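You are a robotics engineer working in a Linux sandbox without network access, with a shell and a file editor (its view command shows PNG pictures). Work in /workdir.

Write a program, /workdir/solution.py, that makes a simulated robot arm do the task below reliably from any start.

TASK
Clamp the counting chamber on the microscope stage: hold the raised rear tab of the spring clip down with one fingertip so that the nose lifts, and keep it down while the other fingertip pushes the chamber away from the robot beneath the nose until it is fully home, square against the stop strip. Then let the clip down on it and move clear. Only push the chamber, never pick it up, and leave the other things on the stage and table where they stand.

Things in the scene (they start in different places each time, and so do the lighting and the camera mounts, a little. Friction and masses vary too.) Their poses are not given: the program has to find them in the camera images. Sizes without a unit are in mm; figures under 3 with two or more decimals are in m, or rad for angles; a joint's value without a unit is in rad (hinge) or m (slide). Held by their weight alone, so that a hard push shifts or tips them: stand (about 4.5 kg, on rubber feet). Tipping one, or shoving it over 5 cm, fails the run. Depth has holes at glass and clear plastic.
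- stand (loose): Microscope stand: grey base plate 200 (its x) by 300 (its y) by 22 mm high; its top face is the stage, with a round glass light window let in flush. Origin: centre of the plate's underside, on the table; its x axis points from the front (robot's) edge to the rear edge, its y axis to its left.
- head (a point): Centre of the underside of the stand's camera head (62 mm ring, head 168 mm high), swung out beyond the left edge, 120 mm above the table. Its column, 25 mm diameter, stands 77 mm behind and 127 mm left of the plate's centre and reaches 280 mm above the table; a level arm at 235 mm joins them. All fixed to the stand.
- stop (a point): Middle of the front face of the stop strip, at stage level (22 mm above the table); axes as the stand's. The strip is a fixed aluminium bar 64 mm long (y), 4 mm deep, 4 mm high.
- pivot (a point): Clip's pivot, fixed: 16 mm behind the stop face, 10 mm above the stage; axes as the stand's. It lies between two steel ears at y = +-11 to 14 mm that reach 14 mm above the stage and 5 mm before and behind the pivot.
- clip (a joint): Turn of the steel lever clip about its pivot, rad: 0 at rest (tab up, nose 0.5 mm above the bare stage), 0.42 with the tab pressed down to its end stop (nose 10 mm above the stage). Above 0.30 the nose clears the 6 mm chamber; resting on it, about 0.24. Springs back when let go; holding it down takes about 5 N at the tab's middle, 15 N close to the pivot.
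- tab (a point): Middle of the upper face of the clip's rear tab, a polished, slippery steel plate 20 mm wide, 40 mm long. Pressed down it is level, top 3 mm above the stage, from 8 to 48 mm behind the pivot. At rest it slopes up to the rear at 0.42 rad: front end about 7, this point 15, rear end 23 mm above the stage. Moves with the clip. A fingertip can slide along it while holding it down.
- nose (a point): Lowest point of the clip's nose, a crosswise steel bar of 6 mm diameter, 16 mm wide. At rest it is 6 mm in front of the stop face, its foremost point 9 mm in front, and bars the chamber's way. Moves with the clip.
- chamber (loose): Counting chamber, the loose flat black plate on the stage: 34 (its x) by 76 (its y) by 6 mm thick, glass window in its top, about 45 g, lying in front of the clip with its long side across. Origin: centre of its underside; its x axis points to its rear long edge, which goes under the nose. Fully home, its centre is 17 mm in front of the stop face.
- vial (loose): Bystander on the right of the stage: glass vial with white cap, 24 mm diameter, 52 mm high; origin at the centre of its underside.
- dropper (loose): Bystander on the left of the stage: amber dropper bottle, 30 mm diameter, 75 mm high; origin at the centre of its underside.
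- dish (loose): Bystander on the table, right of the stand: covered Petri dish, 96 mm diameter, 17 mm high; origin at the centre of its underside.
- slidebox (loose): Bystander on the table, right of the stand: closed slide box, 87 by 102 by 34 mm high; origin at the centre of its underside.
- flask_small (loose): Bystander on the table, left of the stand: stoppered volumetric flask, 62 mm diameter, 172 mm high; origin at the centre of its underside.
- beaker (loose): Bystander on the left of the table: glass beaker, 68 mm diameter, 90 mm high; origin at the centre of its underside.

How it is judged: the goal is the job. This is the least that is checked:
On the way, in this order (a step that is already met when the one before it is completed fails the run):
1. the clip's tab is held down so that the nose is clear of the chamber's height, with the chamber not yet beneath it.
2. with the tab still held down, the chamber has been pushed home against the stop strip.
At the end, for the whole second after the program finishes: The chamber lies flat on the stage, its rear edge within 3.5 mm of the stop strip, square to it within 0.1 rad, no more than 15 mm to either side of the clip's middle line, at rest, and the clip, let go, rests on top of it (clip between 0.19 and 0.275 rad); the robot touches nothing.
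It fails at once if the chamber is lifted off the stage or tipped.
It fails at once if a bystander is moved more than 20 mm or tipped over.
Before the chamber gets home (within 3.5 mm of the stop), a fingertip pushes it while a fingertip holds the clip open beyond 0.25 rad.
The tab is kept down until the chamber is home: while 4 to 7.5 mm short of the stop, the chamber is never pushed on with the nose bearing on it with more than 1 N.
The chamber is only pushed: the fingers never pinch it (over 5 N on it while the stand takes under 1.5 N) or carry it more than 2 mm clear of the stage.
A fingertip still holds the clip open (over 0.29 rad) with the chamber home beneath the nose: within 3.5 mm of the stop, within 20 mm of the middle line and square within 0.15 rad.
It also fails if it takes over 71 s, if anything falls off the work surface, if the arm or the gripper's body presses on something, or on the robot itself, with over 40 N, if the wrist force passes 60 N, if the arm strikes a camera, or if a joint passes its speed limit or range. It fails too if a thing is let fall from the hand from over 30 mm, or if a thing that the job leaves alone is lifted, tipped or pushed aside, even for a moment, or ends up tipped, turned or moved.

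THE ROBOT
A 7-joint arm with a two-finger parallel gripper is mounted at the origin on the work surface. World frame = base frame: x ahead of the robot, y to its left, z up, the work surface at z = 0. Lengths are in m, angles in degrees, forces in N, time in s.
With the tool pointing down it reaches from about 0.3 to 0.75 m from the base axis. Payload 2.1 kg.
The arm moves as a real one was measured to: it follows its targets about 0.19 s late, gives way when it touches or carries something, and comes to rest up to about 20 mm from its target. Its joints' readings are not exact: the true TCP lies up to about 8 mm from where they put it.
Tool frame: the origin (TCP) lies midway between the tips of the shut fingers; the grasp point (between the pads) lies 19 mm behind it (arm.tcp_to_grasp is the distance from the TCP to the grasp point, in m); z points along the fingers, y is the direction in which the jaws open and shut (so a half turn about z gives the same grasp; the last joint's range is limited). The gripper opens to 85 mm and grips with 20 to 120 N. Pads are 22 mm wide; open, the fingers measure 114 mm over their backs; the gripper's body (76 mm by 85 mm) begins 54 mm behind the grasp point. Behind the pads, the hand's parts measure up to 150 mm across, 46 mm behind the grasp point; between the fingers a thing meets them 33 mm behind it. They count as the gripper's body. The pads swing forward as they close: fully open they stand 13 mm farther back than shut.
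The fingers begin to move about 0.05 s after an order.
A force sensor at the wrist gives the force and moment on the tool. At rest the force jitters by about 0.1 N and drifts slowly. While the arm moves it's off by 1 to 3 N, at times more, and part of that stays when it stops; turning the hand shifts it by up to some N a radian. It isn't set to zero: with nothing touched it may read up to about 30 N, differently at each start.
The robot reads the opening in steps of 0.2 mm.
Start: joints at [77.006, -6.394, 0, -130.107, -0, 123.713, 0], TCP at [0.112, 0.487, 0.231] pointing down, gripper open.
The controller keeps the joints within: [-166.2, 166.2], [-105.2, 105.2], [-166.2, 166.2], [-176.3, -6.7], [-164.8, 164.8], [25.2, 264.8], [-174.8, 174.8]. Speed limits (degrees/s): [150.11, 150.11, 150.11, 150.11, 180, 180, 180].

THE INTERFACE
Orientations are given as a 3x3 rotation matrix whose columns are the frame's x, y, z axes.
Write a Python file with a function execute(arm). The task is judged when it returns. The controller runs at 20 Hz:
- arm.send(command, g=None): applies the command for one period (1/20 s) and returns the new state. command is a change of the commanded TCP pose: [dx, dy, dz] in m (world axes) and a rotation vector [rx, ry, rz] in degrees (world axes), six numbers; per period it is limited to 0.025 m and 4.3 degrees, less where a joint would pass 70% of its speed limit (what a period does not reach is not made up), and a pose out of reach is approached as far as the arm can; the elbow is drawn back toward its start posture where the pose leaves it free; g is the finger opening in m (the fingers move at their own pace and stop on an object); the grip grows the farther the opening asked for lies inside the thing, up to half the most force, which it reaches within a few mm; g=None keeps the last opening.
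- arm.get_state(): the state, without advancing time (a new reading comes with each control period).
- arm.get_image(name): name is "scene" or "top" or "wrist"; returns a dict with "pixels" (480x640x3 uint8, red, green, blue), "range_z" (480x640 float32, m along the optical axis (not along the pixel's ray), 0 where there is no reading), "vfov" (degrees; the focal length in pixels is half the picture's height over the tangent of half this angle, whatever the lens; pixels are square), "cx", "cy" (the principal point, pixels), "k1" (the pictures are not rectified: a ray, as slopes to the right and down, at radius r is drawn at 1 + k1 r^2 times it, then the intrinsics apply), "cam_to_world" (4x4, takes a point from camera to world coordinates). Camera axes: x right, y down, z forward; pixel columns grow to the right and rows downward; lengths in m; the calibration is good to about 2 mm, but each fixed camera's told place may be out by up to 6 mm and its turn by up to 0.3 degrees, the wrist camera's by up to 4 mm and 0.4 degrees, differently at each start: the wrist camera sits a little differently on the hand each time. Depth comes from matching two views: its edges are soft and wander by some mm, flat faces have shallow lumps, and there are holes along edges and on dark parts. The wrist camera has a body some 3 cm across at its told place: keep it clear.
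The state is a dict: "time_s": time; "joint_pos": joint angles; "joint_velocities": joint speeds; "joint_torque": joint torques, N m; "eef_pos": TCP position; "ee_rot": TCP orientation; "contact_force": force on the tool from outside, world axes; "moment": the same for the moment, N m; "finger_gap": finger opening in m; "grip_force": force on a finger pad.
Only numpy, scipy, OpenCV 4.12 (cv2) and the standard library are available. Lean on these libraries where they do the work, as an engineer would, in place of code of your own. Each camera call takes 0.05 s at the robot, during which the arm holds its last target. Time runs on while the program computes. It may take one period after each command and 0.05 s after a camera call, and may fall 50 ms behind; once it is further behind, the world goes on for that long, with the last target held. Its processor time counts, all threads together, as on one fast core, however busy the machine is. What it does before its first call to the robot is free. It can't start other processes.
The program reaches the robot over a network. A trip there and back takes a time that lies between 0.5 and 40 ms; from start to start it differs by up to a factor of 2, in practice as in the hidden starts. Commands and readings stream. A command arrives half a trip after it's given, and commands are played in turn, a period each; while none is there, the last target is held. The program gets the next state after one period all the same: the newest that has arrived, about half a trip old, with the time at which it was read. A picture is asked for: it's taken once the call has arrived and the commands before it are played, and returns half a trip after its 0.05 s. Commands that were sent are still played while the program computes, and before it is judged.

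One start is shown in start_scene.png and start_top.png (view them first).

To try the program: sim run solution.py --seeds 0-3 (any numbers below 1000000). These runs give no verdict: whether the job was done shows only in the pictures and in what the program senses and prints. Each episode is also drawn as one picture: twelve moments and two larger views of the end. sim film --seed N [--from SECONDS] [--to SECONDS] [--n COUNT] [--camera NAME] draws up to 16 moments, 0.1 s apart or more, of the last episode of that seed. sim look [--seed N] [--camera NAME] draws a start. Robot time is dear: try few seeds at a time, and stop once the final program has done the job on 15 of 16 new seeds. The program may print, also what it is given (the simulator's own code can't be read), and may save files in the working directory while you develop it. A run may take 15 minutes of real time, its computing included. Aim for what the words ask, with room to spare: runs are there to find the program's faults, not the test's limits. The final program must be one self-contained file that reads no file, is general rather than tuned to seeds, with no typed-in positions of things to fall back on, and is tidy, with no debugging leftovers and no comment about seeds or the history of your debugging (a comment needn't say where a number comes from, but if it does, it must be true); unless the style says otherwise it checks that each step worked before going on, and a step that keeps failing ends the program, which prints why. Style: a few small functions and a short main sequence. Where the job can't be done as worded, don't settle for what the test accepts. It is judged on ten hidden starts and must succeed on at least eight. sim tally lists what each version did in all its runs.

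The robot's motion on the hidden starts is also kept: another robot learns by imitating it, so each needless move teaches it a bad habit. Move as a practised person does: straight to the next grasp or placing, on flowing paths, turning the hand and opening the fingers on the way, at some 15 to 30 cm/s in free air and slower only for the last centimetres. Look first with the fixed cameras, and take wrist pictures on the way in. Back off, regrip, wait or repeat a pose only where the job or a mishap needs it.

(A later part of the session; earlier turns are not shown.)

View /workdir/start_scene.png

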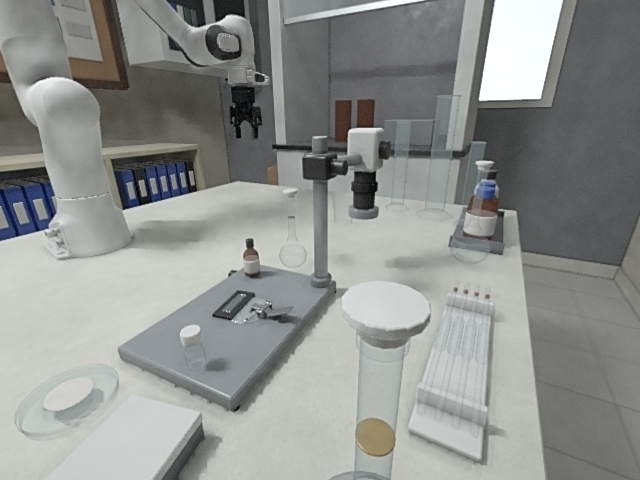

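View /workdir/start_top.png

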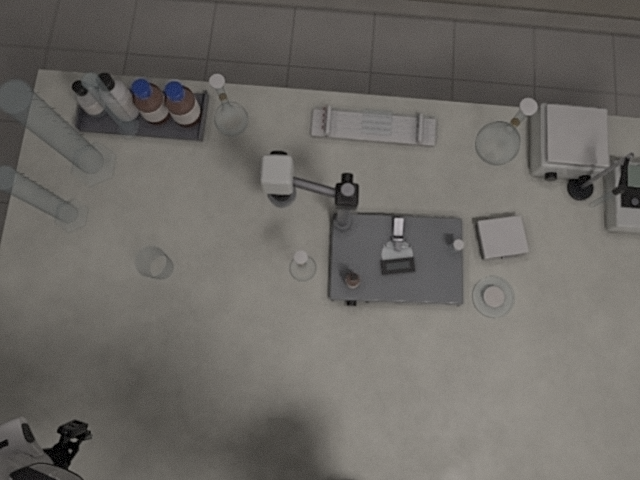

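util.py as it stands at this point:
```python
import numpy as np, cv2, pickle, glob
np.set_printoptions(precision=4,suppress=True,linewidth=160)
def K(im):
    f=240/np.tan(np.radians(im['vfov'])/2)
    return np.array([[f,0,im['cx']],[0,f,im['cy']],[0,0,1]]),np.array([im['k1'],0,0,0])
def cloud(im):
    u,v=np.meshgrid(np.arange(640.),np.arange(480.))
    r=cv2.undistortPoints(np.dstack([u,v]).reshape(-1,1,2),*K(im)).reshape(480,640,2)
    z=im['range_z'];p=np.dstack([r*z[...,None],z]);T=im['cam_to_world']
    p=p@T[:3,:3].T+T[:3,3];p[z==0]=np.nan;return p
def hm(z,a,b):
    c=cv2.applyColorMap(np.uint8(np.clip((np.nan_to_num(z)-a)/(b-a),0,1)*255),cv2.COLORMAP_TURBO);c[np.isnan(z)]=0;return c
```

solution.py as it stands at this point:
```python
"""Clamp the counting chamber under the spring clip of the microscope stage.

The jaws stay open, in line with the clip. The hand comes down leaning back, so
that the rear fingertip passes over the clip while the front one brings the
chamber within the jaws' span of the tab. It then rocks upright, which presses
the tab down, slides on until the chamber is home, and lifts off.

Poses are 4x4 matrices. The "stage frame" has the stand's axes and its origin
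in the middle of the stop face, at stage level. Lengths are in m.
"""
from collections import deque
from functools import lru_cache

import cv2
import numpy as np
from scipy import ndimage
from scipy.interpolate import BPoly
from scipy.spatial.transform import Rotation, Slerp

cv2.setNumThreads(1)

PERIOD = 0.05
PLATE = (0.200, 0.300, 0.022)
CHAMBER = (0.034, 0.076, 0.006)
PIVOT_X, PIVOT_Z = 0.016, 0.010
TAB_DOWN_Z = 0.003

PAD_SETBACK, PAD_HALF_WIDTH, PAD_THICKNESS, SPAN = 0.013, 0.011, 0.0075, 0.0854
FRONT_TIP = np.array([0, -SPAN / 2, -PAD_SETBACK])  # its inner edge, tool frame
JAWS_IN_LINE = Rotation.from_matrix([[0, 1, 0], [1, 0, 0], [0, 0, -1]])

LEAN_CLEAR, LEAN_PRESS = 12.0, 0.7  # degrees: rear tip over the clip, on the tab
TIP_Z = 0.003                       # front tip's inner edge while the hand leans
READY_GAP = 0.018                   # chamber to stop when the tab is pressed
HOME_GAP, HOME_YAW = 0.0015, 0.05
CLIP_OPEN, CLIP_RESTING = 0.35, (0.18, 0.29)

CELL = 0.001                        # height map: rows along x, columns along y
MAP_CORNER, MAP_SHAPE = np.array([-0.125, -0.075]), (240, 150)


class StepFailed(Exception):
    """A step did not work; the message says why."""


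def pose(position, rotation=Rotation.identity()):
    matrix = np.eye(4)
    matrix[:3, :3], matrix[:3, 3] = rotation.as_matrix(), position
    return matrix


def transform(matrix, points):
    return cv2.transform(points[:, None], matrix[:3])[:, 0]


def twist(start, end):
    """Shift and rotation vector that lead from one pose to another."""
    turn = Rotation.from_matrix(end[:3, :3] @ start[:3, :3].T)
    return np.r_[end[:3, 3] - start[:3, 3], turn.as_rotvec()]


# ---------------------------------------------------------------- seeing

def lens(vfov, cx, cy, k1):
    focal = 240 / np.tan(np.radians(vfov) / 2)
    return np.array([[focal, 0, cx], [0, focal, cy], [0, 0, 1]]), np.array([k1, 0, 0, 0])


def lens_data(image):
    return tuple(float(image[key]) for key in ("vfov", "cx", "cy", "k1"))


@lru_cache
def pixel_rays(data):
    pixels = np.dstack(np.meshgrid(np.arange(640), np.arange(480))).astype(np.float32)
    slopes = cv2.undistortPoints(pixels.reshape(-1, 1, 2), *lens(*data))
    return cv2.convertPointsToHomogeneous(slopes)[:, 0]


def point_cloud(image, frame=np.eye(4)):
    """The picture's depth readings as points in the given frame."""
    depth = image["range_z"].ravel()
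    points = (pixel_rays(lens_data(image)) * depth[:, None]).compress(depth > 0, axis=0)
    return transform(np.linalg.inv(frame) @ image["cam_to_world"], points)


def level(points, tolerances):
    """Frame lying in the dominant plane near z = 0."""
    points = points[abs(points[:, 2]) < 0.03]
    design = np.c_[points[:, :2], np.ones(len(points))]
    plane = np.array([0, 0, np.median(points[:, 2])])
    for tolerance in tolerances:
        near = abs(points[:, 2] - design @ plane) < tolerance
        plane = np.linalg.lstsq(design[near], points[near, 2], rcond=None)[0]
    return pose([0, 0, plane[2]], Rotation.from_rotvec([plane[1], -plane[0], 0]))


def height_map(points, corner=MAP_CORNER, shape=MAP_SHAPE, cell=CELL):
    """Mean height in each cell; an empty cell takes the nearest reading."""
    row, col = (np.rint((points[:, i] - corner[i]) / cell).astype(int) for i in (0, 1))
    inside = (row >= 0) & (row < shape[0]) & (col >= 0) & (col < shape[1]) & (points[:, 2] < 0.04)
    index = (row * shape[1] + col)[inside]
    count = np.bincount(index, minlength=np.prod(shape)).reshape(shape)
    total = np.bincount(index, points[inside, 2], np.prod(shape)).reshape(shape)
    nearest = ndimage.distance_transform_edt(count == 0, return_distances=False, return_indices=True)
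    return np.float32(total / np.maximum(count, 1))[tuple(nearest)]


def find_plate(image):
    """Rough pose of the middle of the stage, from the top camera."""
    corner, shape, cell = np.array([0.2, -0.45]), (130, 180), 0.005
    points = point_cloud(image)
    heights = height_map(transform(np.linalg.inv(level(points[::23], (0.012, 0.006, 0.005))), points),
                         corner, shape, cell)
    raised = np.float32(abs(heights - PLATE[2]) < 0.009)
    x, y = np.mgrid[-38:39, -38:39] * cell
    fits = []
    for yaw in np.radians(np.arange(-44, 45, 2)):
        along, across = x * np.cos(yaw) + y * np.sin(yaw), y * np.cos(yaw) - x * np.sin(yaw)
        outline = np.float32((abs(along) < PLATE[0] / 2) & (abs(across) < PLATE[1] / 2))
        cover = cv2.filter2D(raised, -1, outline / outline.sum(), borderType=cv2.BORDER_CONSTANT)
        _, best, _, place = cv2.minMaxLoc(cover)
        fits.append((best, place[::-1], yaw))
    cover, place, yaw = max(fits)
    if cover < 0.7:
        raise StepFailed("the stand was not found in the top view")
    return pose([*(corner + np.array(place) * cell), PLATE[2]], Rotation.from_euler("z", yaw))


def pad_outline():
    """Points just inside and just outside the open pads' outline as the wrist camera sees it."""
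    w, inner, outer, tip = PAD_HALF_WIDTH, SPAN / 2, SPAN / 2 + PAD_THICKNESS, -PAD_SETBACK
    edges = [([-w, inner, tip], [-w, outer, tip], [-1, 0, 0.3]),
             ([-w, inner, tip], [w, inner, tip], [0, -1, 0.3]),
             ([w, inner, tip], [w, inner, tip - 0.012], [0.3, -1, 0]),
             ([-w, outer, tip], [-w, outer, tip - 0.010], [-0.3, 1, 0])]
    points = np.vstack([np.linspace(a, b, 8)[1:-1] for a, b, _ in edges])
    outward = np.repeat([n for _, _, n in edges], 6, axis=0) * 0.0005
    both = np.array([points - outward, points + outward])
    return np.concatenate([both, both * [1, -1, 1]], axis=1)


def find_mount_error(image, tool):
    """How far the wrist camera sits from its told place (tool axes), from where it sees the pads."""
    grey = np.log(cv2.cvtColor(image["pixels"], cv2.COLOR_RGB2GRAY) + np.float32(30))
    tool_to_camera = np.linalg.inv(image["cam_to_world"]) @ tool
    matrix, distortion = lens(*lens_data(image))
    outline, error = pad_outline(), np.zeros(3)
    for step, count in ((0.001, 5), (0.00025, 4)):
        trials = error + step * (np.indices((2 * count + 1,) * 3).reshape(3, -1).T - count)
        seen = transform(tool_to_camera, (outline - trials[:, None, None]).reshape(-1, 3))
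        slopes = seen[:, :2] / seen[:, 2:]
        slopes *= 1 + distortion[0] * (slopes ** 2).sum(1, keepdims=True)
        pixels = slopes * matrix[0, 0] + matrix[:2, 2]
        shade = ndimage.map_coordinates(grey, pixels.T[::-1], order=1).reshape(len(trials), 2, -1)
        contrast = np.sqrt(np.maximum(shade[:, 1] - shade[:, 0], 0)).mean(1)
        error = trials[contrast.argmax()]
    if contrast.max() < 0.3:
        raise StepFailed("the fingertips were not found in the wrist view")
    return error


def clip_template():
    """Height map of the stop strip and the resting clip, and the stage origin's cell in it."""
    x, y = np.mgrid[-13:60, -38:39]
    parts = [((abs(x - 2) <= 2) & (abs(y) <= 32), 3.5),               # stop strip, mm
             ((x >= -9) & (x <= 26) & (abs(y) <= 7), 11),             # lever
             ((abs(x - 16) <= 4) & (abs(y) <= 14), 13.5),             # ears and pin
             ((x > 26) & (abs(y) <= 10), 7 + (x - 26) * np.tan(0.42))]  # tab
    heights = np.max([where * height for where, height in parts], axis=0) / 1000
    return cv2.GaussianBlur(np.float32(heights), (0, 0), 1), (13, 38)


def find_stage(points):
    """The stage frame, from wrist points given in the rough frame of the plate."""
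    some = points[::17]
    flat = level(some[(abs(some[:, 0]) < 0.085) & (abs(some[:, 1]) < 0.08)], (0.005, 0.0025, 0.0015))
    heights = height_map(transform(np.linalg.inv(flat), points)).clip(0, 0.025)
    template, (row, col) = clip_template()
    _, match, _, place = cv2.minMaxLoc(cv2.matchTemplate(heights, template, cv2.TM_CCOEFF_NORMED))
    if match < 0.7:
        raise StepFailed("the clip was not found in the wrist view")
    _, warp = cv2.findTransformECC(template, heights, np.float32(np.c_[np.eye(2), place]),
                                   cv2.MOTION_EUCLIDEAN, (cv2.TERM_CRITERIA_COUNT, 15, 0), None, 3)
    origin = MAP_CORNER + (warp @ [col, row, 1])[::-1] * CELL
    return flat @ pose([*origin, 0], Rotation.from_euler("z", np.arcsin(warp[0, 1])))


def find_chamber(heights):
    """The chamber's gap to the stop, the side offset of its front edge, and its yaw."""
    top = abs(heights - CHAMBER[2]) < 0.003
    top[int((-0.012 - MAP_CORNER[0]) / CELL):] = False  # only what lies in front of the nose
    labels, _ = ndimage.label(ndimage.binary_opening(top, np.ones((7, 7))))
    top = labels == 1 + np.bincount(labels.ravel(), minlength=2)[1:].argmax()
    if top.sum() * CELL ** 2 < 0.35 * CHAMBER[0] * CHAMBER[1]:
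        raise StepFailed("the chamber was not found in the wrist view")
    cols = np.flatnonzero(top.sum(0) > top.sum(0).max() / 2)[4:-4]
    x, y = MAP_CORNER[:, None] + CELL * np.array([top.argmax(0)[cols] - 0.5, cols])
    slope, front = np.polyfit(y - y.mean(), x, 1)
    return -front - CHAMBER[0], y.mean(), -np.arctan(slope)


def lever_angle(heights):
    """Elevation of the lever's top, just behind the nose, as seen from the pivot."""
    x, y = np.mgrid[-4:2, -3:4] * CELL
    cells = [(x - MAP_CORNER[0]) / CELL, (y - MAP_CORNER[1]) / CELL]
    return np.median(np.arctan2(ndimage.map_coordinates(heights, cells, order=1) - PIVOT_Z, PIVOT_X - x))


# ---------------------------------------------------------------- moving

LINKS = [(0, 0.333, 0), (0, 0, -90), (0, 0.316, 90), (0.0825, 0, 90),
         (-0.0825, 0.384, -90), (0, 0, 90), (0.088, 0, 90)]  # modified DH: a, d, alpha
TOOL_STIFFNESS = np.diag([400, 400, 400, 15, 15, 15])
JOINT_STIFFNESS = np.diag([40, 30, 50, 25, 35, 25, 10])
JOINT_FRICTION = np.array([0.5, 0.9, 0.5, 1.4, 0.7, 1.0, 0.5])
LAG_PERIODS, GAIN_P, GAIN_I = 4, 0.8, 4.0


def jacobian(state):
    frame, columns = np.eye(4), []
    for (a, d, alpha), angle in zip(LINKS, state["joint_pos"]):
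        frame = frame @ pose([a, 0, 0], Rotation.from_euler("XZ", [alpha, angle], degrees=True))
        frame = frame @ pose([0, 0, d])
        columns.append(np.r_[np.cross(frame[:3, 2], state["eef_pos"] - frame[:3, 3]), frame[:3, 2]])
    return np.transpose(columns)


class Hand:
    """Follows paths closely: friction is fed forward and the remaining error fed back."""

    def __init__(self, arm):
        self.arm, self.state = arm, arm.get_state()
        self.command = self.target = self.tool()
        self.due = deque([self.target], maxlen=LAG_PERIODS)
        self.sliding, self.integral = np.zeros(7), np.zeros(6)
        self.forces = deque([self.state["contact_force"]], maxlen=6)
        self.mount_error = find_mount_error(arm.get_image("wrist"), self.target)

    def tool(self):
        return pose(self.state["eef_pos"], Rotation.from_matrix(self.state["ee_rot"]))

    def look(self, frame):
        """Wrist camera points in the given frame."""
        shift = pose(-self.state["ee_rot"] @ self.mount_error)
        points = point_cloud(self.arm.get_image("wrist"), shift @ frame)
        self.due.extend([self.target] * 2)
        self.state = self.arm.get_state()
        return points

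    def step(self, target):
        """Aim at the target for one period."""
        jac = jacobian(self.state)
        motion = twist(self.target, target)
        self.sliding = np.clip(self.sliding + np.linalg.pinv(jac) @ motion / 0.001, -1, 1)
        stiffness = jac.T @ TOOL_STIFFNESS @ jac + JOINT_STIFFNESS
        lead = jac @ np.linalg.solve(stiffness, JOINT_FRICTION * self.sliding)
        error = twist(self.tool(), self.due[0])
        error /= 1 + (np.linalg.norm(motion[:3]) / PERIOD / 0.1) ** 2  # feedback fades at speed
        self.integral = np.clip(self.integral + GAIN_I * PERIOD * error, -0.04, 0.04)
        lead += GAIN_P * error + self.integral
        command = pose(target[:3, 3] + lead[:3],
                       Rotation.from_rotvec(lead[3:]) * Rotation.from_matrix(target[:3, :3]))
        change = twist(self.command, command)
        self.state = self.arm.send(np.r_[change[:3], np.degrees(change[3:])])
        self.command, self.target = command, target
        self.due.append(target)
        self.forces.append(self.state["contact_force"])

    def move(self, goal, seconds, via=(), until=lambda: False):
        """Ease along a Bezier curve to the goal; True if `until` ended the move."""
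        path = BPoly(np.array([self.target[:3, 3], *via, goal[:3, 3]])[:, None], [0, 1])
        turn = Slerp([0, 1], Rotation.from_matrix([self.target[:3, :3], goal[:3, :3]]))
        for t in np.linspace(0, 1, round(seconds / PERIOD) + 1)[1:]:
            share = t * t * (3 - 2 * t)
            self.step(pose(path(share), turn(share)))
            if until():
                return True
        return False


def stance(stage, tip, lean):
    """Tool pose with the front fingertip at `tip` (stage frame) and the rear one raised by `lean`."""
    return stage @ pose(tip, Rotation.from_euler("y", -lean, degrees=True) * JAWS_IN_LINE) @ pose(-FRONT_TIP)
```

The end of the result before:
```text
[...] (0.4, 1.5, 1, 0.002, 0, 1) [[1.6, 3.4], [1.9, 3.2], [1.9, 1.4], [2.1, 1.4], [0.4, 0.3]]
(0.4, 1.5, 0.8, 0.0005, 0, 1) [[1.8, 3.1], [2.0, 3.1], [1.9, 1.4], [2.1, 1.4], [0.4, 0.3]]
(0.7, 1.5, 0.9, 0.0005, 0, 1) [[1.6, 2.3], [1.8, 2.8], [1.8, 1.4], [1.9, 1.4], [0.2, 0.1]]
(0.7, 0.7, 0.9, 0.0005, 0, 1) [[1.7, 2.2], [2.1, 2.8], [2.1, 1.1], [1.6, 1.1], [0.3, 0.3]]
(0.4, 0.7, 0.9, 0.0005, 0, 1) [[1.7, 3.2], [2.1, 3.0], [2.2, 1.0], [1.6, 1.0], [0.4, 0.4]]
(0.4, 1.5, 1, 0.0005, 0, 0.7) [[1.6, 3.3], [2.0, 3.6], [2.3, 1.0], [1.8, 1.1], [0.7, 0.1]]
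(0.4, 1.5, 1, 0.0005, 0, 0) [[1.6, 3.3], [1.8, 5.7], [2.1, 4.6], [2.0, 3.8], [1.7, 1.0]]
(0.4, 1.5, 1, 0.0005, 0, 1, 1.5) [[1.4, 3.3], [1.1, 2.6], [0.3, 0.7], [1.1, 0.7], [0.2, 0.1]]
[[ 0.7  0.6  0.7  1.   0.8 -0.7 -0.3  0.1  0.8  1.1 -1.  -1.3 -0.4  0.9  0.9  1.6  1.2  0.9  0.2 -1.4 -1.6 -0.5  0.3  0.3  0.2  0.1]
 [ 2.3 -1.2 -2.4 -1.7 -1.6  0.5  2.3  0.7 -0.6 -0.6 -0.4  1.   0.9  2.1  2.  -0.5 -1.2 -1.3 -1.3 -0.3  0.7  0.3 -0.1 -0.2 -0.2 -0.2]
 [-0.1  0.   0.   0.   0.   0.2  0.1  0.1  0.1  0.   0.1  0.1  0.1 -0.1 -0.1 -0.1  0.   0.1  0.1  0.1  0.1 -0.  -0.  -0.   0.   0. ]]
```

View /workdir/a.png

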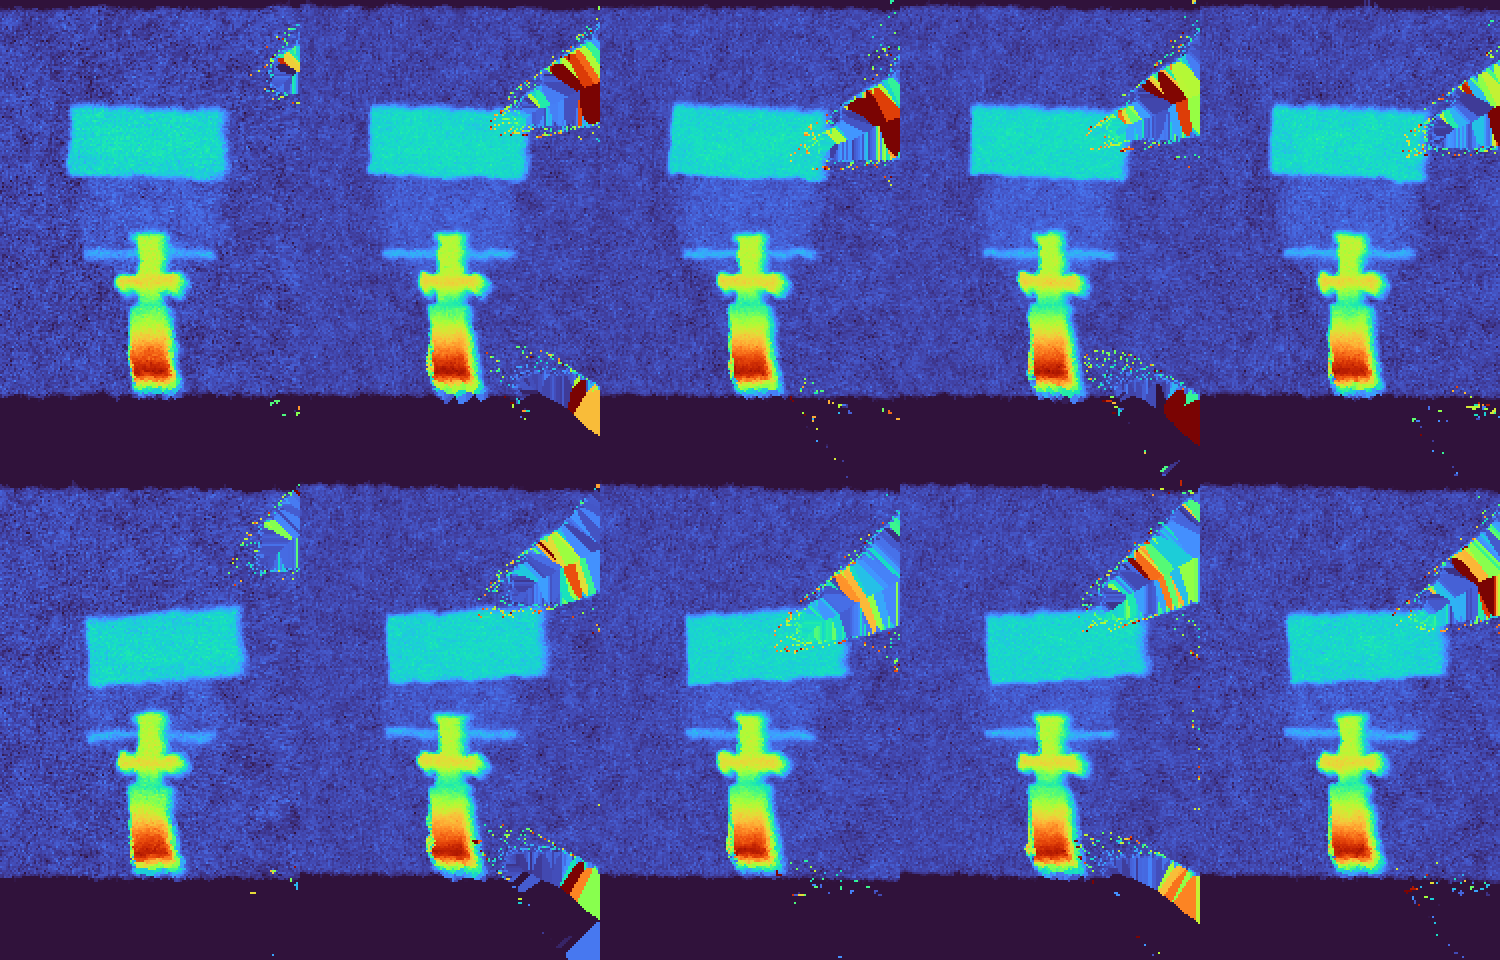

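```bash
cd /workdir; python3 - <<'E'
s=open('solution.py').read()
s=s.replace('''an empty cell takes the nearest reading."""''','''small holes take the nearest reading, large ones are 0."""''')
s=s.replace('''    nearest = ndimage.distance_transform_edt(count == 0, return_distances=False, return_indices=True)
    return np.float32(total / np.maximum(count, 1))[tuple(nearest)]''','''    distance, nearest = ndimage.distance_transform_edt(count == 0, return_indices=True)
    return np.float32(total / np.maximum(count, 1))[tuple(nearest)] * (distance < 2.5)''')
a=s.index('TOOL_STIFFNESS = ')
s=s[:a]+'''# The arm's spring, damper and mass: a part acting at the flange and a part in the joints (SI).
STIFFNESS = ([400] * 3 + [15] * 3, [40, 30, 50, 25, 35, 25, 10])
DAMPING = ([37] * 3 + [2.5] * 3, [5, 7, 6, 6.5, 3.5, 2.4, 1])
INERTIA = ([4.5] * 3 + [0.01] * 3, [0.6, 0.8, 0.5, 0.5, 0.05, 0.03, 0.05])
JOINT_FRICTION = np.array([0.5, 1.2, 0.5, 0.95, 0.6, 0.7, 0.5])
SAG_FORCE = 2.0
LAG_PERIODS, GAIN_P, GAIN_I = 3, 0.4, 1.2


def jacobian(joint_pos, point=None):
    """Jacobian of a point fixed to the hand; by default of the flange."""
    frame, origins, axes = np.eye(4), [], []
    for (a, d, alpha), angle in zip(LINKS, joint_pos):
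        frame = frame @ pose([a, 0, 0], Rotation.from_euler("XZ", [alpha, angle], degrees=True))
        frame = frame @ pose([0, 0, d])
        origins.append(frame[:3, 3])
        axes.append(frame[:3, 2])
    levers = (origins[-1] if point is None else point) - np.array(origins)
    return np.c_[np.cross(axes, levers), axes].T


class Hand:
    """Follows paths closely: the arm's lag and friction are fed forward, the rest is fed back."""

    def __init__(self, arm):
        self.arm, self.state = arm, arm.get_state()
        self.command = self.target = self.tool()
        self.due = deque([self.target], maxlen=LAG_PERIODS)
        self.speed, self.sliding, self.integral = np.zeros(7), np.zeros(7), np.zeros(6)
        self.readings = deque([self.state["contact_force"]], maxlen=6)
        self.force_zero = None
        self.mount_error = find_mount_error(arm.get_image("wrist"), self.target)

    def tool(self):
        return pose(self.state["eef_pos"], Rotation.from_matrix(self.state["ee_rot"]))

    def tare(self):
        """Zero the wrist sensor. From here on the hand braces against the tab's spring."""
        self.force_zero = np.mean(self.readings, axis=0)

    def force(self):
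        return np.zeros(3) if self.force_zero is None else self.readings[-1] - self.force_zero

    def look(self, frame):
        """Wrist camera points in the given frame."""
        self.step(self.target)
        shift = pose(-self.state["ee_rot"] @ self.mount_error)
        points = point_cloud(self.arm.get_image("wrist"), shift @ frame)
        self.due.extend([self.target] * LAG_PERIODS)
        self.state = self.arm.get_state()
        return points

    def feed_forward(self, motion):
        """How far the command must lead the hand for it to make this motion in a period."""
        flange = jacobian(self.state["joint_pos"])
        tcp = jacobian(self.state["joint_pos"], self.state["eef_pos"])
        spring, damper, mass = (flange.T @ np.diag(outer) @ flange + np.diag(inner)
                                for outer, inner in (STIFFNESS, DAMPING, INERTIA))
        speed = np.linalg.pinv(tcp) @ motion / PERIOD
        self.sliding = np.clip(self.sliding + speed * PERIOD / 0.0005, -1, 1)
        tab_force = [0, 0, 0.85 * np.clip(self.force()[2], 0, MAX_BRACE)]
        tab_load = np.r_[tab_force, np.cross(self.state["ee_rot"] @ REAR_TIP, tab_force)]
        torque = (mass @ (speed - self.speed) / PERIOD + damper @ speed + JOINT_FRICTION * self.sliding
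                  + SAG_FORCE * flange[2] - tcp.T @ tab_load)
        self.speed = speed
        return tcp @ np.linalg.solve(spring, torque) - motion / 2

    def step(self, target):
        """Aim at the target for one period."""
        motion, error = twist(self.target, target), twist(self.tool(), self.due[0])
        slowness = 1 / (1 + (np.linalg.norm(motion[:3]) / PERIOD / 0.06) ** 2)
        self.integral = np.clip(self.integral + GAIN_I * PERIOD * slowness * error, -0.02, 0.02)
        lead = self.feed_forward(motion) + GAIN_P * error + self.integral
        change = twist(self.command, displaced(target, lead))
        change /= max(1, np.linalg.norm(change[:3]) / 0.023, np.linalg.norm(change[3:]) / 0.065)
        self.state = self.arm.send(np.r_[change[:3], np.degrees(change[3:])])
        self.command, self.target = displaced(self.command, change), target
        self.due.append(target)
        self.readings.append(self.state["contact_force"])

    def move(self, goal, seconds, via=(), until=lambda: False):
        """Ease along a Bezier curve to the goal, or until the condition holds."""
        path = BPoly(np.array([self.target[:3, 3], *via, goal[:3, 3]])[:, None], [0, 1])
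        turn = Slerp([0, 1], Rotation.from_matrix([self.target[:3, :3], goal[:3, :3]]))
        for t in np.linspace(0, 1, round(seconds / PERIOD) + 1)[1:]:
            share = t * t * (3 - 2 * t)
            self.step(pose(path(share), turn(share)))
            if until():
                break


def stance(stage, tip, lean):
    """Tool pose with the front fingertip at `tip` (stage frame) and the rear one raised by `lean`."""
    return stage @ pose(tip, Rotation.from_euler("y", -lean, degrees=True) * JAWS_IN_LINE) @ pose(-FRONT_TIP)


def nudged(hand, stage, shift):
    """The hand's target, shifted along the stage's axes."""
    return pose(stage[:3, :3] @ shift) @ hand.target


# ---------------------------------------------------------------- the job

def approach(hand, plate):
    """Cross above the glassware and curve down to where the wrist camera sees the whole clip."""
    view = stance(plate, [-0.05, 0, 0.10], LEAN_CLEAR)
    start, above = hand.target[:3, 3], np.r_[view[:2, 3], 0.25]
    hand.move(view, np.linalg.norm(above - start) / 0.19, via=[(start + above) / 2, above])


def survey(hand, plate):
    """The stage frame and a height map in it."""
    points = hand.look(plate)
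    stage = find_stage(points)
    return plate @ stage, height_map(transform(np.linalg.inv(stage), points))


def bring_within_span(hand, stage, gap, side, yaw):
    """Come down before the chamber and slide it up to just short of the nose; returns the hand's lane."""
    if gap > 0.058 or abs(side) > 0.025 or abs(yaw) > 0.5:
        raise StepFailed("the chamber does not lie in front of the clip")
    landing = -CHAMBER[0] - gap - PAD_HALF_WIDTH * abs(np.tan(yaw)) - 0.007
    side -= np.clip(side, -0.002, 0.002)
    push = max(gap - READY_GAP, 0)
    lane = side - np.clip(side, -0.3 * push, 0.3 * push)
    low = stance(stage, [landing, side, 0.015], LEAN_CLEAR)
    hand.move(stance(stage, [landing, side, TIP_Z], LEAN_CLEAR), 1.3, via=[low[:3, 3]])
    hand.move(stance(stage, [-CHAMBER[0] - READY_GAP, lane, TIP_Z], LEAN_CLEAR), 0.6 + push / 0.04)
    return lane


def press_tab(hand, stage, lane, rest_angle):
    """Rock upright about the front fingertip, so that the rear one holds the tab down."""
    hand.tare()
    height = TAB_DOWN_Z - SPAN * np.sin(np.radians(LEAN_PRESS))
    hand.move(stance(stage, [-CHAMBER[0] - READY_GAP - 0.002, lane, height], LEAN_PRESS), 1.6)
    for _ in range(3):
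        if lever_angle(height_map(hand.look(stage))) - rest_angle > CLIP_OPEN:
            return
        hand.move(nudged(hand, stage, [0, 0, -0.001]), 0.4)
    raise StepFailed("the clip's nose did not lift")


def push_home(hand, stage, lane):
    """Slide along the tab until the chamber is square against the stop strip."""
    def blocked():
        return -hand.force() @ stage[:3, 0] > MAX_PUSH

    hand.move(nudged(hand, stage, [READY_GAP + 0.004, -np.clip(lane, -0.004, 0.004), 0]), 1.4, until=blocked)
    for _ in range(3):
        gap, _, yaw = find_chamber(height_map(hand.look(stage)))
        if gap < HOME_GAP and abs(yaw) < HOME_YAW:
            return
        hand.move(nudged(hand, stage, [0.002, 0, 0]), 0.5, until=blocked)
    raise StepFailed(f"the chamber stays {gap * 1000:.1f} mm short of the stop, {yaw:.2f} rad askew")


def release(hand, stage):
    """Draw the front fingertip off the chamber, let the clip down gently, and rise clear."""
    via = [nudged(hand, stage, shift)[:3, 3] for shift in
           ([-0.005, 0, 0], [-0.005, 0, 0.002], [-0.005, 0, 0.006])]
    hand.move(nudged(hand, stage, [-0.005, 0, 0.09]), 1.8, via=via)


def check_clamped(hand, stage, rest_angle):
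    heights = height_map(hand.look(stage))
    gap, side, yaw = find_chamber(heights)
    clip = lever_angle(heights) - rest_angle
    seen = f"gap {gap * 1000:.1f} mm, side {side * 1000:.1f} mm, yaw {yaw:.3f} rad, clip {clip:.2f} rad"
    if gap > 0.003 or abs(side) > 0.015 or abs(yaw) > 0.1 or not CLIP_RESTING[0] < clip < CLIP_RESTING[1]:
        raise StepFailed(f"the chamber is not clamped: {seen}")
    print(f"Chamber clamped: {seen}")


def execute(arm):
    try:
        plate = find_plate(arm.get_image("top"))
        hand = Hand(arm)
        approach(hand, plate)
        stage, heights = survey(hand, plate)
        rest_angle = lever_angle(heights)
        lane = bring_within_span(hand, stage, *find_chamber(heights))
        try:
            press_tab(hand, stage, lane, rest_angle)
            push_home(hand, stage, lane)
        finally:
            release(hand, stage)
        check_clamped(hand, stage, rest_angle)
    except StepFailed as failure:
        print(f"Stopped: {failure}")
'''
s=s.replace("(0.088, 0, 90)]","(0.088, 0.107, 90)]")
s=s.replace("JAWS_IN_LINE = R","REAR_TIP = FRONT_TIP * [1, -1, 1]\nJAWS_IN_LINE = R",1)
s=s.replace("\nCELL = ","MAX_BRACE, MAX_PUSH = 9.0, 6.0     # N\n\nCELL = ",1)
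s=s.replace('''

# ---------------------------------------------------------------- seeing''','''

def displaced(start, change):
    """The pose to which a twist leads."""
    return pose(start[:3, 3] + change[:3], Rotation.from_rotvec(change[3:]) * Rotation.from_matrix(start[:3, :3]))


# ---------------------------------------------------------------- seeing''')
open('solution.py','w').write(s)
E
cat > dbg.py <<'E'

import pickle
np.set_printoptions(precision=1,suppress=True,linewidth=170)
D=dict(log=[],ims=[],maps=[],phase='')
def _wrap(n,show=False):
    f=globals()[n]
    def g(*a,**k):
        if not show:D['phase']=n
        r=f(*a,**k)
        if n=='survey':D['stage']=r[0]
        if show:print(n,np.array(r)*1e3,end='; ')
        return r
    globals()[n]=g
for n in 'approach survey bring_within_span press_tab push_home release check_clamped'.split():_wrap(n)
for n in 'find_chamber lever_angle find_mount_error'.split():_wrap(n,True)
_step=Hand.step
def step(s,t):_step(s,t);D['log'].append((D['phase'],s.due[0],s.tool(),s.state,s.command));D['me']=s.mount_error
Hand.step=step
_ex=execute
class A:
    def __init__(s,a):s.a=a;s.send=a.send;s.get_state=a.get_state
    def get_image(s,n):
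        im=s.a.get_image(n);D['ims'].append((D['phase'],im));return im
def execute(arm):
    try:_ex(A(arm))
    finally:
        n='d/run_%d.pkl'%(D['ims'][0][1]['cam_to_world'][0,3]*1e6);pickle.dump(D,open(n,'wb'));print(n)
E
cat > show.py <<'E'
import sys
from solution import *
from util import hm,pickle
np.set_printoptions(precision=1,suppress=True,linewidth=170,floatmode='fixed')
def load(f):
    D=pickle.load(open(f,'rb'));S=D['stage']
    def tip(T):
        T=np.linalg.inv(S)@T@pose(FRONT_TIP);return np.r_[T[:3,3]*1e3,(Rotation.from_matrix(T[:3,:3])*JAWS_IN_LINE).as_rotvec(degrees=True)]
    L=D['log'];ph=np.array([l[0] for l in L]);F=np.array([l[3]['contact_force'] for l in L]);i=np.flatnonzero(ph=='bring_within_span')[0]
    return D,ph,np.array([l[3]['time_s'] for l in L]),np.array([tip(l[1]) for l in L]),np.array([tip(l[2]) for l in L]),(F-F[i:i+16].mean(0))@S[:3,:3],i
if __name__=='__main__':
    D,ph,t,R,X,F,i0=load(sys.argv[1])
    for i in [*range(0,i0,8),*range(i0,len(t),2)]:print(ph[i][:7],'%.2f'%t[i],X[i],(X-R)[i][[0,1,2,4]],F[i])
    o=[]
    for p,im in D['ims'][2:]:
        Rr=im['cam_to_world'][:3,:3]@np.array([[0,.9638,.2665],[-1,0,0],[0,-.2665,.9638]]).T
        h=height_map(point_cloud(im,pose(-Rr@D['me'])@D['stage']));o.append(np.hstack([im['pixels'][...,::-1],cv2.resize(hm(h,-.002,.024),None,fx=2,fy=2,interpolation=0)]))
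    o=o[:2]+o[-2:];cv2.imwrite('a.png',np.vstack([np.hstack(o[:2]),np.hstack(o[2:])]))
E
cat solution.py dbg.py > t.py; sim run t.py --seeds 0 | tee out; python3 show.py $(grep -o 'd/run.*pkl' out)
```

View /workdir/a.png

```text
seed 0: ran (12.49 s, 0.07 s of it while the program computed)
  peaks (forces smoothed over 0.04 s; joint_speed as a share of its limit): {'wrist_N': 17.8, 'joint_speed': 0.23}
  printed:
    find_mount_error [-3.5  1.   3. ]; lever_angle 94.53774143515707; find_chamber [25.8  5.5 72.1]; lever_angle 268.43481400238994; lever_angle 146.59840499456138; lever_angle 368.4670080129343; Stopped: the clip's nose did not lift
    d/run_332225.pkl
seed 0 drawn, picture: /workdir/pics/film_9_0.png
1 run
approac 0.25 [-687.9  376.1  230.0    0.2    0.7    5.9] [ 0.0  0.0  0.0 -0.0] [-0.1 -0.1 -0.0]
approac 0.65 [-667.9  364.2  230.4    0.6    0.6    5.7] [-2.1  1.6  0.2  0.2] [-1.4  1.3  0.0]
approac 1.05 [-595.0  321.6  232.7    0.8   -0.4    5.1] [-0.7  2.6  2.1  0.2] [-0.7  0.5  0.4]
approac 1.45 [-488.5  257.6  233.0    0.8   -1.9    4.2] [-0.4  3.3  2.9  0.1] [ 0.0 -1.1 -0.0]
approac 1.85 [-369.9  185.6  228.9    1.2   -3.4    3.3] [-3.6  5.4  2.9  0.3] [ 1.0  0.6 -0.6]
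approac 2.25 [-252.7  119.1  216.6    0.8   -5.6    2.2] [-2.5  9.4  2.2 -0.1] [0.8 0.6 1.2]
approac 2.65 [-160.0   60.1  194.0    0.7   -7.1    1.0] [-1.4  5.9  1.3  0.3] [0.8 0.1 0.3]
approac 3.05 [-101.1   21.1  162.8    0.3   -9.1    0.0] [ 0.7  1.1  0.9 -0.0] [ 0.4 -1.0  0.9]
approac 3.45 [-76.6   5.7 129.5   0.2 -10.4  -0.6] [ 0.7  0.2  0.7 -0.1] [-0.2 -0.1  0.4]
approac 3.85 [-71.8   2.8 103.8   0.3 -11.2  -0.9] [ 0.6 -0.0 -0.9 -0.0] [ 0.4  0.1 -0.2]
bring_w 4.17 [-71.7   3.1  98.7   0.6 -11.3  -1.0] [ 0.6  0.2 -1.1 -0.0] [-0.1 -0.1 -0.1]
bring_w 4.27 [-71.9   3.3  98.2   0.6 -11.2  -1.0] [ 0.4  0.4 -0.8  0.0] [0.1 0.0 0.7]
bring_w 4.37 [-71.8   3.1  94.4   0.6 -11.2  -1.0] [0.2 0.2 0.8 0.1] [-0.6  0.2  0.3]
bring_w 4.47 [-71.0   2.7  85.7   0.3 -11.3  -0.9] [ 0.4 -0.4  1.6  0.0] [-0.4  0.8 -0.3]
bring_w 4.57 [-70.2   2.8  73.4   0.1 -11.5  -0.9] [ 0.5 -0.4  1.5 -0.0] [ 0.5  0.6 -0.3]
bring_w 4.67 [-69.9   3.4  59.2   0.1 -11.5  -0.8] [ 0.1  0.1  0.7 -0.1] [ 0.6 -0.9 -0.7]
bring_w 4.77 [-70.0   3.6  45.2   0.1 -11.6  -0.6] [-0.6  0.2 -0.1 -0.1] [-0.8 -1.3 -0.2]
bring_w 4.87 [-68.9   3.6  33.3   0.0 -11.7  -0.5] [-0.1  0.0 -0.0 -0.1] [ 0.4 -0.2 -0.1]
bring_w 4.97 [-67.3   3.5  23.7  -0.0 -11.8  -0.4] [ 1.0 -0.1  0.5 -0.1] [0.5 0.3 0.1]
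bring_w 5.07 [-66.5   3.5  15.9  -0.0 -11.9  -0.3] [ 1.5 -0.2  0.6 -0.1] [ 0.5 -0.3 -1.2]
bring_w 5.17 [-66.6   3.4  10.0  -0.0 -12.0  -0.2] [ 1.1 -0.2  0.3 -0.1] [-0.1 -1.1 -1.0]
bring_w 5.27 [-67.1   3.6   5.9   0.0 -12.0  -0.2] [ 0.6 -0.0 -0.1 -0.1] [ 0.6 -0.4 -0.3]
bring_w 5.37 [-67.4   3.8   3.6   0.1 -12.0  -0.2] [ 0.2  0.3 -0.4 -0.0] [ 0.1  0.2 -0.1]
bring_w 5.47 [-67.3   3.9   3.3   0.2 -12.0  -0.2] [ 0.4  0.4  0.1 -0.0] [-3.3 -0.7  5.3]
bring_w 5.57 [-67.2   3.9   3.2   0.2 -12.0  -0.2] [ 0.2  0.4  0.2 -0.0] [-4.3 -1.2  6.7]
bring_w 5.67 [-67.2   3.8   3.4   0.3 -11.8  -0.3] [-1.0  0.6  0.4  0.2] [-2.7 -0.6  3.5]
bring_w 5.77 [-65.3   4.1   3.7   0.4 -11.8  -0.4] [-1.4  1.2  0.7  0.2] [ 0.3 -0.1  0.0]
bring_w 5.87 [-61.6   4.4   3.4   0.4 -12.0  -0.4] [-0.3  1.8  0.4  0.0] [-1.1 -0.2  1.9]
bring_w 5.97 [-60.6   4.3   3.6   0.4 -11.7  -0.2] [-2.3  2.2  0.6  0.3] [0.1 0.2 0.7]
bring_w 6.07 [-56.9   3.7   3.7   0.4 -11.9  -0.2] [-1.3  2.0  0.7  0.1] [-0.3  0.6  0.5]
bring_w 6.17 [-54.5   3.0   3.2   0.3 -11.9  -0.1] [-1.1  1.6  0.2  0.1] [-4.5  0.5  6.9]
press_t 6.27 [-54.3   2.9   3.4   0.3 -11.7  -0.0] [-2.1  1.7  0.4  0.3] [-0.7 -0.0  0.4]
press_t 6.37 [-53.8   2.5   3.3   0.3 -11.7   0.1] [-1.8  1.3  0.3  0.2] [-1.4  0.7  1.4]
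press_t 6.47 [-53.7   2.4   3.3   0.3 -11.6   0.2] [-1.7  1.3  0.4  0.2] [-1.8  0.4  1.3]
press_t 6.57 [-53.0   2.1   3.2   0.3 -11.2   0.2] [-0.8  1.0  0.3  0.0] [-2.5  0.3  2.7]
press_t 6.67 [-52.9   2.0   3.3   0.2 -10.6   0.2] [-0.5  0.9  0.4  0.0] [-0.2  0.3  0.4]
press_t 6.77 [-52.7   1.8   3.1   0.2  -9.8   0.1] [-0.1  0.7  0.3  0.0] [-1.4 -0.1  1.5]
press_t 6.87 [-52.6   1.7   2.9   0.2  -8.9   0.0] [0.1 0.5 0.1 0.0] [-0.9  0.1  4.3]
press_t 6.97 [-52.5   1.5   3.0   0.2  -7.9  -0.1] [ 0.4  0.4  0.3 -0.0] [-0.9 -0.2  1.1]
press_t 7.07 [-52.4   1.4   3.0   0.1  -6.9  -0.2] [ 0.7  0.3  0.4 -0.1] [-1.8 -0.2  2.5]
press_t 7.17 [-52.7   1.4   3.3   0.1  -5.9  -0.3] [ 0.6  0.3  0.8 -0.1] [-0.2  0.4  3.7]
press_t 7.27 [-52.7   1.4   3.1   0.1  -4.9  -0.4] [ 0.8  0.3  0.7 -0.2] [-1.8 -0.3  3.1]
press_t 7.37 [-52.9   1.2   3.1   0.1  -3.9  -0.4] [ 0.8  0.1  0.8 -0.1] [-1.4 -0.4  3.7]
press_t 7.47 [-53.1   1.0   3.5   0.1  -3.0  -0.4] [ 0.7 -0.2  1.3 -0.1] [-1.4 -0.7  4.1]
press_t 7.57 [-53.3   0.8   3.8   0.1  -2.2  -0.3] [ 0.5 -0.4  1.7 -0.1] [-1.1 -0.6  4.4]
press_t 7.67 [-53.5   0.7   3.9   0.1  -1.5  -0.3] [ 0.4 -0.5  1.9 -0.1] [-1.4 -0.8  4.4]
press_t 7.77 [-53.8   0.6   3.7   0.1  -1.0  -0.3] [ 0.2 -0.6  1.8 -0.0] [-1.4 -0.9  5.4]
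press_t 7.87 [-53.9   0.5   3.7   0.2  -0.8  -0.3] [ 0.1 -0.7  1.8 -0.0] [-1.1 -1.0  5.8]
press_t 8.03 [-54.0   0.3   3.5   0.2  -0.7  -0.2] [-0.0 -0.8  1.6 -0.0] [-1.1 -1.3  6.0]
press_t 8.13 [-54.1   0.2   3.3   0.2  -0.7  -0.1] [-0.1 -0.9  1.5  0.0] [-1.6 -1.3  6.4]
press_t 8.23 [-54.1   0.1   3.1   0.1  -0.7  -0.1] [-0.1 -1.0  1.7  0.0] [-2.5 -1.2  8.8]
press_t 8.33 [-54.1   0.0   3.1   0.1  -0.7  -0.0] [-0.1 -1.1  2.0  0.0] [-2.8 -1.9 10.1]
press_t 8.50 [-54.2  -0.1   3.0   0.1  -0.7   0.1] [-0.2 -1.3  2.0  0.0] [-3.3 -1.4 11.8]
press_t 8.60 [-54.2  -0.2   2.9   0.1  -0.7   0.1] [-0.2 -1.4  2.0  0.0] [-3.6 -1.8 12.8]
press_t 8.70 [-54.2  -0.2   2.9   0.1  -0.7   0.2] [-0.2 -1.4  2.3  0.0] [-3.7 -1.8 13.4]
press_t 8.80 [-54.2  -0.3   2.9   0.1  -0.7   0.2] [-0.2 -1.5  2.6  0.0] [-3.8 -1.9 14.0]
press_t 8.90 [-54.2  -0.4   2.9   0.1  -0.7   0.3] [-0.2 -1.5  2.9  0.0] [-4.2 -2.0 14.4]
press_t 9.07 [-54.2  -0.5   2.8   0.1  -0.7   0.3] [-0.2 -1.6  2.9  0.0] [-4.2 -2.0 15.3]
press_t 9.18 [-54.2  -0.5   2.8   0.1  -0.7   0.3] [-0.2 -1.7  3.0  0.0] [-4.4 -2.2 15.7]
press_t 9.28 [-54.3  -0.5   2.8   0.1  -0.6   0.4] [-0.3 -1.7  3.4  0.1] [-4.5 -2.0 16.1]
press_t 9.38 [-54.3  -0.6   2.8   0.1  -0.6   0.4] [-0.3 -1.8  3.7  0.1] [-4.5 -2.2 16.3]
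release 9.47 [-54.3  -0.6   2.8   0.1  -0.6   0.4] [-0.3 -1.8  3.8  0.1] [-4.7 -2.3 16.6]
release 9.57 [-54.3  -0.7   2.8   0.1  -0.6   0.5] [-0.1 -1.8  3.8  0.1] [-4.8 -2.5 16.7]
release 9.68 [-54.4  -0.7   2.6   0.1  -0.8   0.5] [ 0.3 -1.8  3.6 -0.1] [-2.8 -2.4 15.2]
release 9.78 [-54.4  -0.5   2.2   0.1  -1.0   0.4] [ 0.9 -1.7  3.2 -0.3] [-2.5 -1.9 15.2]
release 9.88 [-54.4   0.0   2.0   0.0  -1.2   0.0] [ 1.7 -1.1  2.8 -0.5] [-2.1 -1.5 14.9]
release 9.97 [-54.4   0.5   1.9  -0.1  -1.2  -0.3] [ 2.4 -0.6  2.4 -0.5] [-1.6 -1.6 14.6]
release 10.07 [-54.4   0.5   1.9  -0.2  -1.2  -0.3] [ 3.1 -0.7  1.8 -0.5] [-0.9 -1.3 14.0]
release 10.18 [-54.4   0.5   1.9  -0.3  -1.3  -0.3] [ 3.6 -0.7  0.6 -0.6] [ 0.4 -0.8 12.5]
release 10.28 [-54.4   0.3   2.0  -0.4  -1.3  -0.2] [ 4.0 -0.8 -1.4 -0.6] [ 1.5 -0.7 10.0]
release 10.38 [-54.4   0.1   2.2  -0.5  -1.3  -0.1] [ 4.2 -1.0 -4.7 -0.6] [ 3.6 -0.2  6.2]
release 10.47 [-55.1   0.2   3.3  -0.5  -1.1  -0.0] [ 3.8 -1.0 -8.8 -0.4] [ 2.5 -0.2  4.1]
release 10.57 [-56.1   0.4   8.8  -0.5  -0.9  -0.0] [  2.8  -0.8 -10.6  -0.2] [ 0.6 -0.7  2.2]
release 10.68 [-58.3   0.9  18.9  -0.5  -0.5   0.0] [  0.6  -0.2 -10.1   0.2] [ 0.3 -0.2  0.5]
release 10.78 [-59.1   1.7  32.4  -0.4  -0.4   0.1] [-0.1  0.6 -8.3  0.3] [-0.8 -1.0 -0.0]
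release 10.88 [-58.4   2.2  47.8  -0.4  -0.5   0.1] [ 0.6  1.0 -5.7  0.2] [-0.1 -0.6 -0.1]
release 10.97 [-58.1   2.3  62.5  -0.3  -0.6   0.1] [ 0.9  1.1 -4.0  0.1] [ 0.4 -0.4  0.5]
release 11.07 [-58.6   2.2  74.3  -0.3  -0.6   0.1] [ 0.4  1.1 -3.7  0.1] [-0.1  0.2 -0.2]
release 11.18 [-59.4   2.0  81.6  -0.3  -0.6   0.1] [-0.4  0.9 -4.4  0.1] [-1.1  0.0  0.2]
```

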